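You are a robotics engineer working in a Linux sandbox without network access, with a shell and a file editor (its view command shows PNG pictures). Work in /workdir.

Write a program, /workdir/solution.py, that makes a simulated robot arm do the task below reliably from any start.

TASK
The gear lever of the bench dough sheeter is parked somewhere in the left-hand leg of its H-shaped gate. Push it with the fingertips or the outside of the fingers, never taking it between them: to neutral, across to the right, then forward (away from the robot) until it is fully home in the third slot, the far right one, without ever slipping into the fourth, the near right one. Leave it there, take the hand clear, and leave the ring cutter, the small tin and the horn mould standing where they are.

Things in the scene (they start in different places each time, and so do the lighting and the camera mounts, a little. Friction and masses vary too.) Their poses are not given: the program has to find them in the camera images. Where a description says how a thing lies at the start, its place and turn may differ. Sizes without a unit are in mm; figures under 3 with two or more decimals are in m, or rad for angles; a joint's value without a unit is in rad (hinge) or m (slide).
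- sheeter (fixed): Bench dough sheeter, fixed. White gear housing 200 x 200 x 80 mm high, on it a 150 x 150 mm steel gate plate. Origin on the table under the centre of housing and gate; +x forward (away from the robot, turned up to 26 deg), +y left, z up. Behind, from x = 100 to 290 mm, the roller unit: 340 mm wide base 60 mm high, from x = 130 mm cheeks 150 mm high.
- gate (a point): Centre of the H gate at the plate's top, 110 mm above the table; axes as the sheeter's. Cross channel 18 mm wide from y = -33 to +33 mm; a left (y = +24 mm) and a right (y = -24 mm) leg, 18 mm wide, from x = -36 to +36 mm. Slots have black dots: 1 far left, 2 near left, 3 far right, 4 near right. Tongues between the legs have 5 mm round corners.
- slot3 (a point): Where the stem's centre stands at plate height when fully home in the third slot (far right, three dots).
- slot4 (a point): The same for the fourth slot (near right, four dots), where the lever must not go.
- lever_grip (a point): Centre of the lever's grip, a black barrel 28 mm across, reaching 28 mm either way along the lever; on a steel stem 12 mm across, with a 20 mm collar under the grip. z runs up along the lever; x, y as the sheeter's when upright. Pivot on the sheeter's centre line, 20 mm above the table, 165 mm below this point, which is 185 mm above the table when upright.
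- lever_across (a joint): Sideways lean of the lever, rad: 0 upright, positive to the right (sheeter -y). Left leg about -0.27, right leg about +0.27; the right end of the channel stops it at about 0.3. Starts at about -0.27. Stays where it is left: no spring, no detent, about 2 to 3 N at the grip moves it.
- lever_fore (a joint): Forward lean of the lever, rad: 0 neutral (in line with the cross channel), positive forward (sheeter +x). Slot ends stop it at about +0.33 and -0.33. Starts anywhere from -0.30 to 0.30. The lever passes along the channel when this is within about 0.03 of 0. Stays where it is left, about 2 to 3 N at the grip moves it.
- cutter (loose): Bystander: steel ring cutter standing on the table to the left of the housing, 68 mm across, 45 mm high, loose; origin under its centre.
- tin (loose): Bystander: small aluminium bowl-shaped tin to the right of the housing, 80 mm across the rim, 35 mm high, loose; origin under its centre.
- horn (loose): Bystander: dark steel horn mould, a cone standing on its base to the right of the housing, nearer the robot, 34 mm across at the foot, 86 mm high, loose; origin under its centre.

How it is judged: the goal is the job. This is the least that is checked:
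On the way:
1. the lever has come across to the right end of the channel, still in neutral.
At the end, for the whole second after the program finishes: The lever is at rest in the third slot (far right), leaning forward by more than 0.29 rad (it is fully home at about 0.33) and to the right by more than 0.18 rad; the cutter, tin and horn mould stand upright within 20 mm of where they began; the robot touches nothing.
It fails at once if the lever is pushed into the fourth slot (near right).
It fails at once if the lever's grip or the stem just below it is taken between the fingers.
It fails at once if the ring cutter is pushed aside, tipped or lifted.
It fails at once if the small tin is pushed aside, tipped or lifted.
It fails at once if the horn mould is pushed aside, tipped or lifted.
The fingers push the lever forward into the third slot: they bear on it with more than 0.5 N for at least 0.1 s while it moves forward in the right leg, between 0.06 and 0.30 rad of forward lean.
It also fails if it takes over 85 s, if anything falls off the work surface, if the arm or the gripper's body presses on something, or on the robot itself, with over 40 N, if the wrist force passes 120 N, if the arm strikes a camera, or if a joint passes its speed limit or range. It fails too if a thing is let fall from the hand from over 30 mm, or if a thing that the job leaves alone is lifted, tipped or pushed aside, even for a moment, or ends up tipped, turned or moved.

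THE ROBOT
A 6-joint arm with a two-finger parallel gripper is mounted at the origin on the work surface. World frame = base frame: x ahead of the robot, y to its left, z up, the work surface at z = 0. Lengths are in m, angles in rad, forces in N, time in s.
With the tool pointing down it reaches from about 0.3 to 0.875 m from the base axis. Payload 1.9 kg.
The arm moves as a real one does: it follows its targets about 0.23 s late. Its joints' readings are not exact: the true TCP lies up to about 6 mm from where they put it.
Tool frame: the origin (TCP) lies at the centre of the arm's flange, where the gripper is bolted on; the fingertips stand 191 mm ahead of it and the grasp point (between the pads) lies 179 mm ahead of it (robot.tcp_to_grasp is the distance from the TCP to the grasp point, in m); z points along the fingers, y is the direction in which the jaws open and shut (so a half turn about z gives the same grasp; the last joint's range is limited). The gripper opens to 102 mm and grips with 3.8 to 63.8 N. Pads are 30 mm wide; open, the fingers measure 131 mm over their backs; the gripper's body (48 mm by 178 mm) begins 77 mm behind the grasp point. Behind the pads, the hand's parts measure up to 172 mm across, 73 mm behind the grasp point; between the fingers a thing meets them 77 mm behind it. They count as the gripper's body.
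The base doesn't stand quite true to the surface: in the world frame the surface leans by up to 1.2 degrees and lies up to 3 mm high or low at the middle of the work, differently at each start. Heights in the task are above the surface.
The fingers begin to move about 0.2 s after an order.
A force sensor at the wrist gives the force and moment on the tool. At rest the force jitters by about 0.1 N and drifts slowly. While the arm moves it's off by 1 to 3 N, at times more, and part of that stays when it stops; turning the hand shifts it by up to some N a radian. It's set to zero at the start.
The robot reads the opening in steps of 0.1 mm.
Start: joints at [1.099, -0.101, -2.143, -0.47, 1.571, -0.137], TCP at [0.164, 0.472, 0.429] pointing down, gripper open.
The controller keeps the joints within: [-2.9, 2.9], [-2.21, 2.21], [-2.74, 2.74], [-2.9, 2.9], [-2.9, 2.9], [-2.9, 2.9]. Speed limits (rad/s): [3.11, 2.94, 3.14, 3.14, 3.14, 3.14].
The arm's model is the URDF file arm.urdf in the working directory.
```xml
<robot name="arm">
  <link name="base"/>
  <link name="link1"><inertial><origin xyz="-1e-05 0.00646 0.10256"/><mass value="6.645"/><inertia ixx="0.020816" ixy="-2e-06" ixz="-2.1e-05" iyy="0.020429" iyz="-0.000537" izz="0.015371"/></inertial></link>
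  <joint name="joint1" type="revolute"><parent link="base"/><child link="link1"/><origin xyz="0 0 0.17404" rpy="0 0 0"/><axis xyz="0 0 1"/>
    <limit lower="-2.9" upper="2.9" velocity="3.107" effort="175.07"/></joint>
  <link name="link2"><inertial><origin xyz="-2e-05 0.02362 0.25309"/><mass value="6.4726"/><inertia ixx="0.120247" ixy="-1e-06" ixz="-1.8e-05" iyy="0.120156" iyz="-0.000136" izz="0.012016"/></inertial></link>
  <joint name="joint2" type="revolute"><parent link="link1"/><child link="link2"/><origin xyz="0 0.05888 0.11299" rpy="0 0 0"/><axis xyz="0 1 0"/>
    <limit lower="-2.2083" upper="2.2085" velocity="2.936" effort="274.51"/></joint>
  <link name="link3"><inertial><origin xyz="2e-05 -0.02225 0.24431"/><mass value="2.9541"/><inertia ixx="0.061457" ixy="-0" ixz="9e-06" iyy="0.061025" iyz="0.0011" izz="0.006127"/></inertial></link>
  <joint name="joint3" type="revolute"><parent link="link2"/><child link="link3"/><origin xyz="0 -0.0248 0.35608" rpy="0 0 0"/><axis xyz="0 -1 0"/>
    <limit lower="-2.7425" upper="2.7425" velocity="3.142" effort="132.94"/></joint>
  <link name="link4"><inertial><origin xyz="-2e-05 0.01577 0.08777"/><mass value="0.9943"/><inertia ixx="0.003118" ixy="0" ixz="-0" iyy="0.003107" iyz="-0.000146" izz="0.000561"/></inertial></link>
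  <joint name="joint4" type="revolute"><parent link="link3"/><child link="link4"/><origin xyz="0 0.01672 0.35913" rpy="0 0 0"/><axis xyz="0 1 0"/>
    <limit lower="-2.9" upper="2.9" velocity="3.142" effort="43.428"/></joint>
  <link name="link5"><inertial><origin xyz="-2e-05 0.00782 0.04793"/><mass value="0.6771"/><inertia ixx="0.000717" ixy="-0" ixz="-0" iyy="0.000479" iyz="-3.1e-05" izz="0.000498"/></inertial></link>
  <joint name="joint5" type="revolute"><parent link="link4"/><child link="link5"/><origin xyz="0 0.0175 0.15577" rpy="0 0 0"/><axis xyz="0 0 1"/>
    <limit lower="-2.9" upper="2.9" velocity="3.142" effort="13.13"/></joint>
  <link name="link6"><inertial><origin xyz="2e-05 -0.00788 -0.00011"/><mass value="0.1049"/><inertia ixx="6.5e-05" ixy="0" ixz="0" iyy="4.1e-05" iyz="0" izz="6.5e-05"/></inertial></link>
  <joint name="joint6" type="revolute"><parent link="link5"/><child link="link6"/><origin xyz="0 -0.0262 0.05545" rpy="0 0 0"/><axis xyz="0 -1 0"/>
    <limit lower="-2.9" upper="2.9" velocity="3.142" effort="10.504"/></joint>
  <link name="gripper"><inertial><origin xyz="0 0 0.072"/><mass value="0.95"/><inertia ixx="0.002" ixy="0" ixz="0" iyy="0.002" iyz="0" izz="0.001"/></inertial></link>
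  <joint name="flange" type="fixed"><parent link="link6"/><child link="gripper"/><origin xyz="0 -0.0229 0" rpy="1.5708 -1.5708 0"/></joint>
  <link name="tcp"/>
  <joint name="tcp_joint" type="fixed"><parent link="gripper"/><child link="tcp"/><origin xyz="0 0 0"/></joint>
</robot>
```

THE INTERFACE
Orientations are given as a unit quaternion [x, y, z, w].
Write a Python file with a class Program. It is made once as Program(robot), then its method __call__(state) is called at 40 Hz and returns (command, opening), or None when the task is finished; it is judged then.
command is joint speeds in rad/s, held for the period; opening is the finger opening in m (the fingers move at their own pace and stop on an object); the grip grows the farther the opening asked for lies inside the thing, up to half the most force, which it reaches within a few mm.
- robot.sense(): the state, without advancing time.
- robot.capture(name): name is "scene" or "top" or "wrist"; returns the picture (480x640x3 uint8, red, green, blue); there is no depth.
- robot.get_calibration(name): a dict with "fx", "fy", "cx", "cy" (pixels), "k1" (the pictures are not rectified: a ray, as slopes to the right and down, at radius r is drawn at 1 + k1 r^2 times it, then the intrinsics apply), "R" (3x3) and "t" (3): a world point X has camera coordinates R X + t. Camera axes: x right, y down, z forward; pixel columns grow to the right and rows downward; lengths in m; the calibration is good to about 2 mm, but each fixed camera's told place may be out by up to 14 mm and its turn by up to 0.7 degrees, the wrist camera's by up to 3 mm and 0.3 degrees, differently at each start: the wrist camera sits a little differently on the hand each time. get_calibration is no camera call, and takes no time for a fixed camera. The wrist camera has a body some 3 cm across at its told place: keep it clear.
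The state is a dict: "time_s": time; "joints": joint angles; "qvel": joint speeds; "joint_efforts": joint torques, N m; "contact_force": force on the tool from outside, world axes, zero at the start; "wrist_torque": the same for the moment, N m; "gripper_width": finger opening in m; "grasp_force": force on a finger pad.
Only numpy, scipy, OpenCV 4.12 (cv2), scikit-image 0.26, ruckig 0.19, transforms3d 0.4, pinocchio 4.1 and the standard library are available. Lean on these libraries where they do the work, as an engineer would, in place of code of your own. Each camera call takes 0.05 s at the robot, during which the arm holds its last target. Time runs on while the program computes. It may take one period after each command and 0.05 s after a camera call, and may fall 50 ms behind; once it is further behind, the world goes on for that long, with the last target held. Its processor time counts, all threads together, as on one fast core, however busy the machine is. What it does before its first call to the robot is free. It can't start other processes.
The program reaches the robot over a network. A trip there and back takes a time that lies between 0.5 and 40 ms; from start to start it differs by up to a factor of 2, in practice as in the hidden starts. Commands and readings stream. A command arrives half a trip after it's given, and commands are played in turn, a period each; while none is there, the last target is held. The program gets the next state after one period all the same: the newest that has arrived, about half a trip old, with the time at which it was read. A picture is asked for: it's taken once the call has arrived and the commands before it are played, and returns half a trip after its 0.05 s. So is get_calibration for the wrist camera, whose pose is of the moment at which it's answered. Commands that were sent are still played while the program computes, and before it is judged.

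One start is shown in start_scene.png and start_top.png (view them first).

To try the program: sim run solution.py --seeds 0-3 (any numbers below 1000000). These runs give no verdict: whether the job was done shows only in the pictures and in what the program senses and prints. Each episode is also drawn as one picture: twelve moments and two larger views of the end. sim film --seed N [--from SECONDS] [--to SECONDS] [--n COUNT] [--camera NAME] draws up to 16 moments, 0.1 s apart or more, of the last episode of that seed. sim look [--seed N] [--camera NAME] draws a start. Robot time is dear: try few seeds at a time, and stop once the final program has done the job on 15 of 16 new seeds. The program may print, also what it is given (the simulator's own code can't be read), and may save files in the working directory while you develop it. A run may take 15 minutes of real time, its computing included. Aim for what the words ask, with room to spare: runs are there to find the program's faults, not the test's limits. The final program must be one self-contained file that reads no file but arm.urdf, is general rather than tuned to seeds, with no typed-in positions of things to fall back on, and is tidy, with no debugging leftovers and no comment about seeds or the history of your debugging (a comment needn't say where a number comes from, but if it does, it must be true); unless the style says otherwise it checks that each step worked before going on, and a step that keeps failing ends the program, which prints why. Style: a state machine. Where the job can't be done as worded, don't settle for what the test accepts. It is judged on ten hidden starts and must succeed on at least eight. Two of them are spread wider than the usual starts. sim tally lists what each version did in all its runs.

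```bash
cd /workdir; ls -la; sim --help; cat arm.urdf | head -5; nproc
```

View /workdir/start_scene.png

View /workdir/start_top.png

```text
total 788
drwxr-xr-x  3 agent agent   4096 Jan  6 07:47 .
drwxr-xr-x 23 root  root    4096 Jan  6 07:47 ..
-rw-r--r--  1 agent agent   3049 Jan  1  1970 arm.urdf
drwxr-xr-x  2 agent agent   4096 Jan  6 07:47 pics
-rw-r--r--  1 agent agent 417079 Jan  1  1970 start_scene.png
-rw-r--r--  1 agent agent 372442 Jan  1  1970 start_top.png
usage: sim [-h] {run,look,film,tally} ...

positional arguments:
  {run,look,film,tally}

options:
  -h, --help            show this help message and exit
<robot name="arm">
  <link name="base"/>
  <link name="link1"><inertial><origin xyz="-1e-05 0.00646 0.10256"/><mass value="6.645"/><inertia ixx="0.020816" ixy="-2e-06" ixz="-2.1e-05" iyy="0.020429" iyz="-0.000537" izz="0.015371"/></inertial></link>
  <joint name="joint1" type="revolute"><parent link="base"/><child link="link1"/><origin xyz="0 0 0.17404" rpy="0 0 0"/><axis xyz="0 0 1"/>
    <limit lower="-2.9" upper="2.9" velocity="3.107" effort="175.07"/></joint>
4
```

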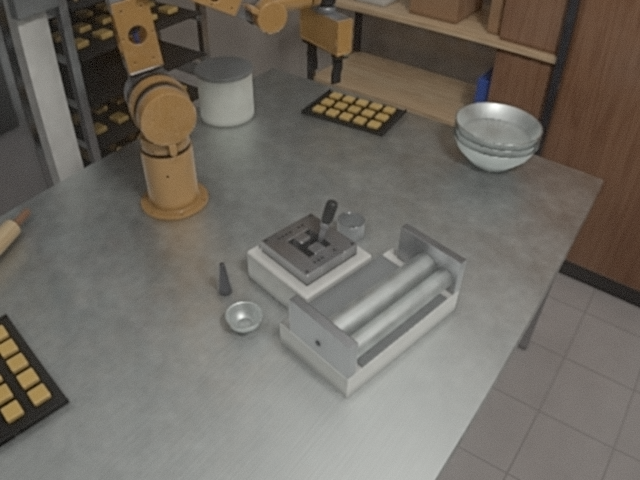

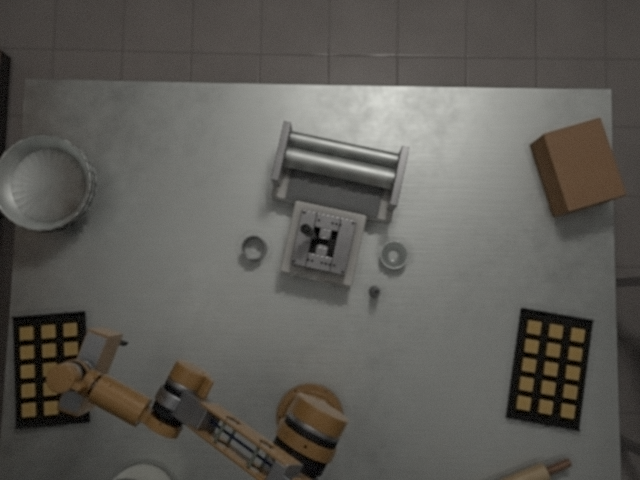

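```bash
cd /workdir; ls pics; for c in run look film tally; do sim $c --help; done; sim look --seed 0 --camera wrist; python3 -c "import cv2, pinocchio, ruckig; print('ok')"; python3 -c "import matplotlib; print('mpl')"
```

```text
usage: sim run [-h] [--seeds SEEDS] [--film] program

positional arguments:
  program

options:
  -h, --help     show this help message and exit
  --seeds SEEDS
  --film
usage: sim look [-h] [--seed SEED] [--camera CAMERA]

options:
  -h, --help       show this help message and exit
  --seed SEED
  --camera CAMERA
usage: sim film [-h] [--seed SEED] [--from START] [--to STOP] [--n N]
                [--camera CAMERA]

options:
  -h, --help       show this help message and exit
  --seed SEED
  --from START
  --to STOP
  --n N
  --camera CAMERA
usage: sim tally [-h] [program]

positional arguments:
  program

options:
  -h, --help  show this help message and exit
picture: /workdir/pics/look_1.png
ok
Traceback (most recent call last):
  File "<string>", line 1, in <module>
    import matplotlib; print('mpl')
    ^^^^^^^^^^^^^^^^^
ModuleNotFoundError: No module named 'matplotlib'
```

View /workdir/pics/look_1.png

```bash
cd /workdir; mkdir -p dev; cat > dev/p0.py <<'E'
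import numpy as np, cv2, pickle, pinocchio as pin, time
class Program:
    def __init__(s, robot):
        s.r=robot
        s.m=pin.buildModelFromUrdf('arm.urdf'); s.d=s.m.createData()
    def __call__(s, st):
        np.set_printoptions(precision=4,suppress=True)
        print(st)
        pin.framesForwardKinematics(s.m,s.d,np.array(st['joints'])); T=s.d.oMf[s.m.getFrameId('tcp')]
        print(T)
        o={}
        for n in ['scene','top','wrist']:
            c=s.r.get_calibration(n); im=s.r.capture(n); o[n]=(im,c)
            R=np.array(c['R']);t=np.array(c['t'])
            print(n,c,'pos',-R.T@t)
        print('cam in tool',T.rotation.T@(-R.T@t-T.translation), '\n',T.rotation.T@R.T)
        print([a for a in dir(s.r) if a[0]!='_'])
        pickle.dump(o,open('dev/start_%d.pkl'%int(im.sum()),'wb'))
        return None
E
sim run dev/p0.py --seeds 0; ls dev pics
```

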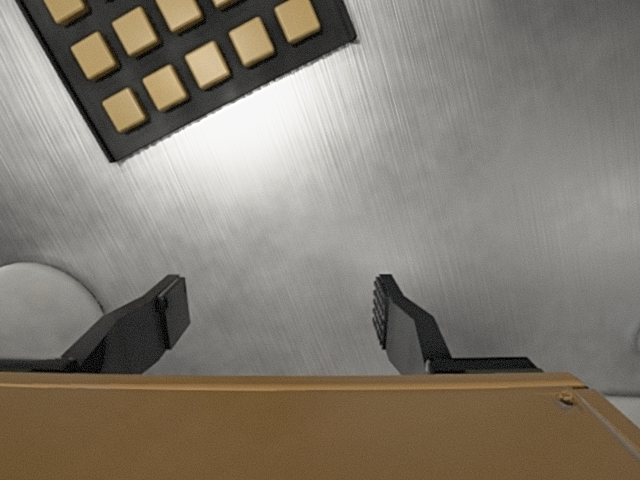

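```text
seed 0: ran (1.47 s)
  peaks (forces smoothed over 0.04 s; joint_speed as a share of its limit): {'wrist_N': 0.02, 'joint_speed': 0.0}
  printed:
    {'time_s': 0.0, 'joints': array([ 1.099 , -0.1013, -2.1426, -0.4698,  1.5708, -0.137 ]), 'qvel': array([ 0.0003, -0.0003,  0.0001, -0.0014, -0.001 ,  0.0002]), 'joint_efforts': array([ -0.0102, -18.8618,  21.0391,  -4.4907,  -0.0056,   0.0014]), 'contact_force': array([0., 0., 0.]), 'wrist_torque': array([-0.0001, -0.0011,  0.0007]), 'grasp_force': 0.0, 'gripper_width': 0.102009}
      R =
        0.328572     0.944479 -0.000347024
        0.944479    -0.328572 -0.000660263
    -0.000737627 -0.000110813           -1
      p = 0.164262 0.472213  0.42921
    
    scene {'fx': 573.8184589746185, 'fy': 573.8184589746185, 'cx': 312.6431712517257, 'cy': 233.79456808864367, 'k1': -0.16774000971855832, 'R': array([[ 0.8095,  0.5871,  0.0072],
           [ 0.3778, -0.5114, -0.7719],
           [-0.4495,  0.6275, -0.6358]]), 't': array([-0.3662, -0.082 ,  1.5995])} pos [ 1.0463 -0.8307  0.9563]
    top {'fx': 632.0803666024569, 'fy': 632.0803666024569, 'cx': 319.9331951303422, 'cy': 244.39855823491848, 'k1': 0.03291304254121744, 'R': array([[-0.013 , -0.9999, -0.0109],
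           [-0.9938,  0.0142, -0.1102],
           [ 0.1104,  0.0094, -0.9938]]), 't': array([-0.027 ,  0.4928,  1.7301])} pos [ 0.2984 -0.0503  1.7735]
    wrist {'fx': 336.13284847339634, 'fy': 336.13284847339634, 'cx': 318.14343116528346, 'cy': 242.40760784261408, 'k1': -0.03839702936325396, 'R': array([[ 0.9445, -0.3284,  0.0001],
           [-0.3162, -0.9094,  0.27  ],
           [-0.0886, -0.2551, -0.9628]]), 't': array([-0.0229,  0.4462,  0.5507])} pos [0.2115 0.5388 0.4097]
    cam in tool [0.0784 0.0228 0.0194] 
     [[ 0.0002 -0.963  -0.2693]
     [ 1.      0.0001  0.0002]
     [-0.0002 -0.2693  0.963 ]]
    ['MotionError', 'capture', 'get_calibration', 'sense', 'tcp_to_grasp']
1 run
dev:
p0.py
start_112670368.pkl

pics:
look_1.png
```

```bash
cd /workdir; for s in 0 1 2 3 4 5 6 7 8; do sim look --seed $s --camera top; done; python3 -c "
import cv2,numpy as np
ims=[cv2.imread(f'pics/look_{i}.png') for i in range(2,11)]
cv2.imwrite('dev/m.png',np.vstack([np.hstack(ims[i:i+3]) for i in (0,3,6)]))"
```

View /workdir/dev/m.png

```text
picture: /workdir/pics/look_2.png
picture: /workdir/pics/look_3.png
picture: /workdir/pics/look_4.png
picture: /workdir/pics/look_5.png
picture: /workdir/pics/look_6.png
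picture: /workdir/pics/look_7.png
picture: /workdir/pics/look_8.png
picture: /workdir/pics/look_9.png
picture: /workdir/pics/look_10.png
```

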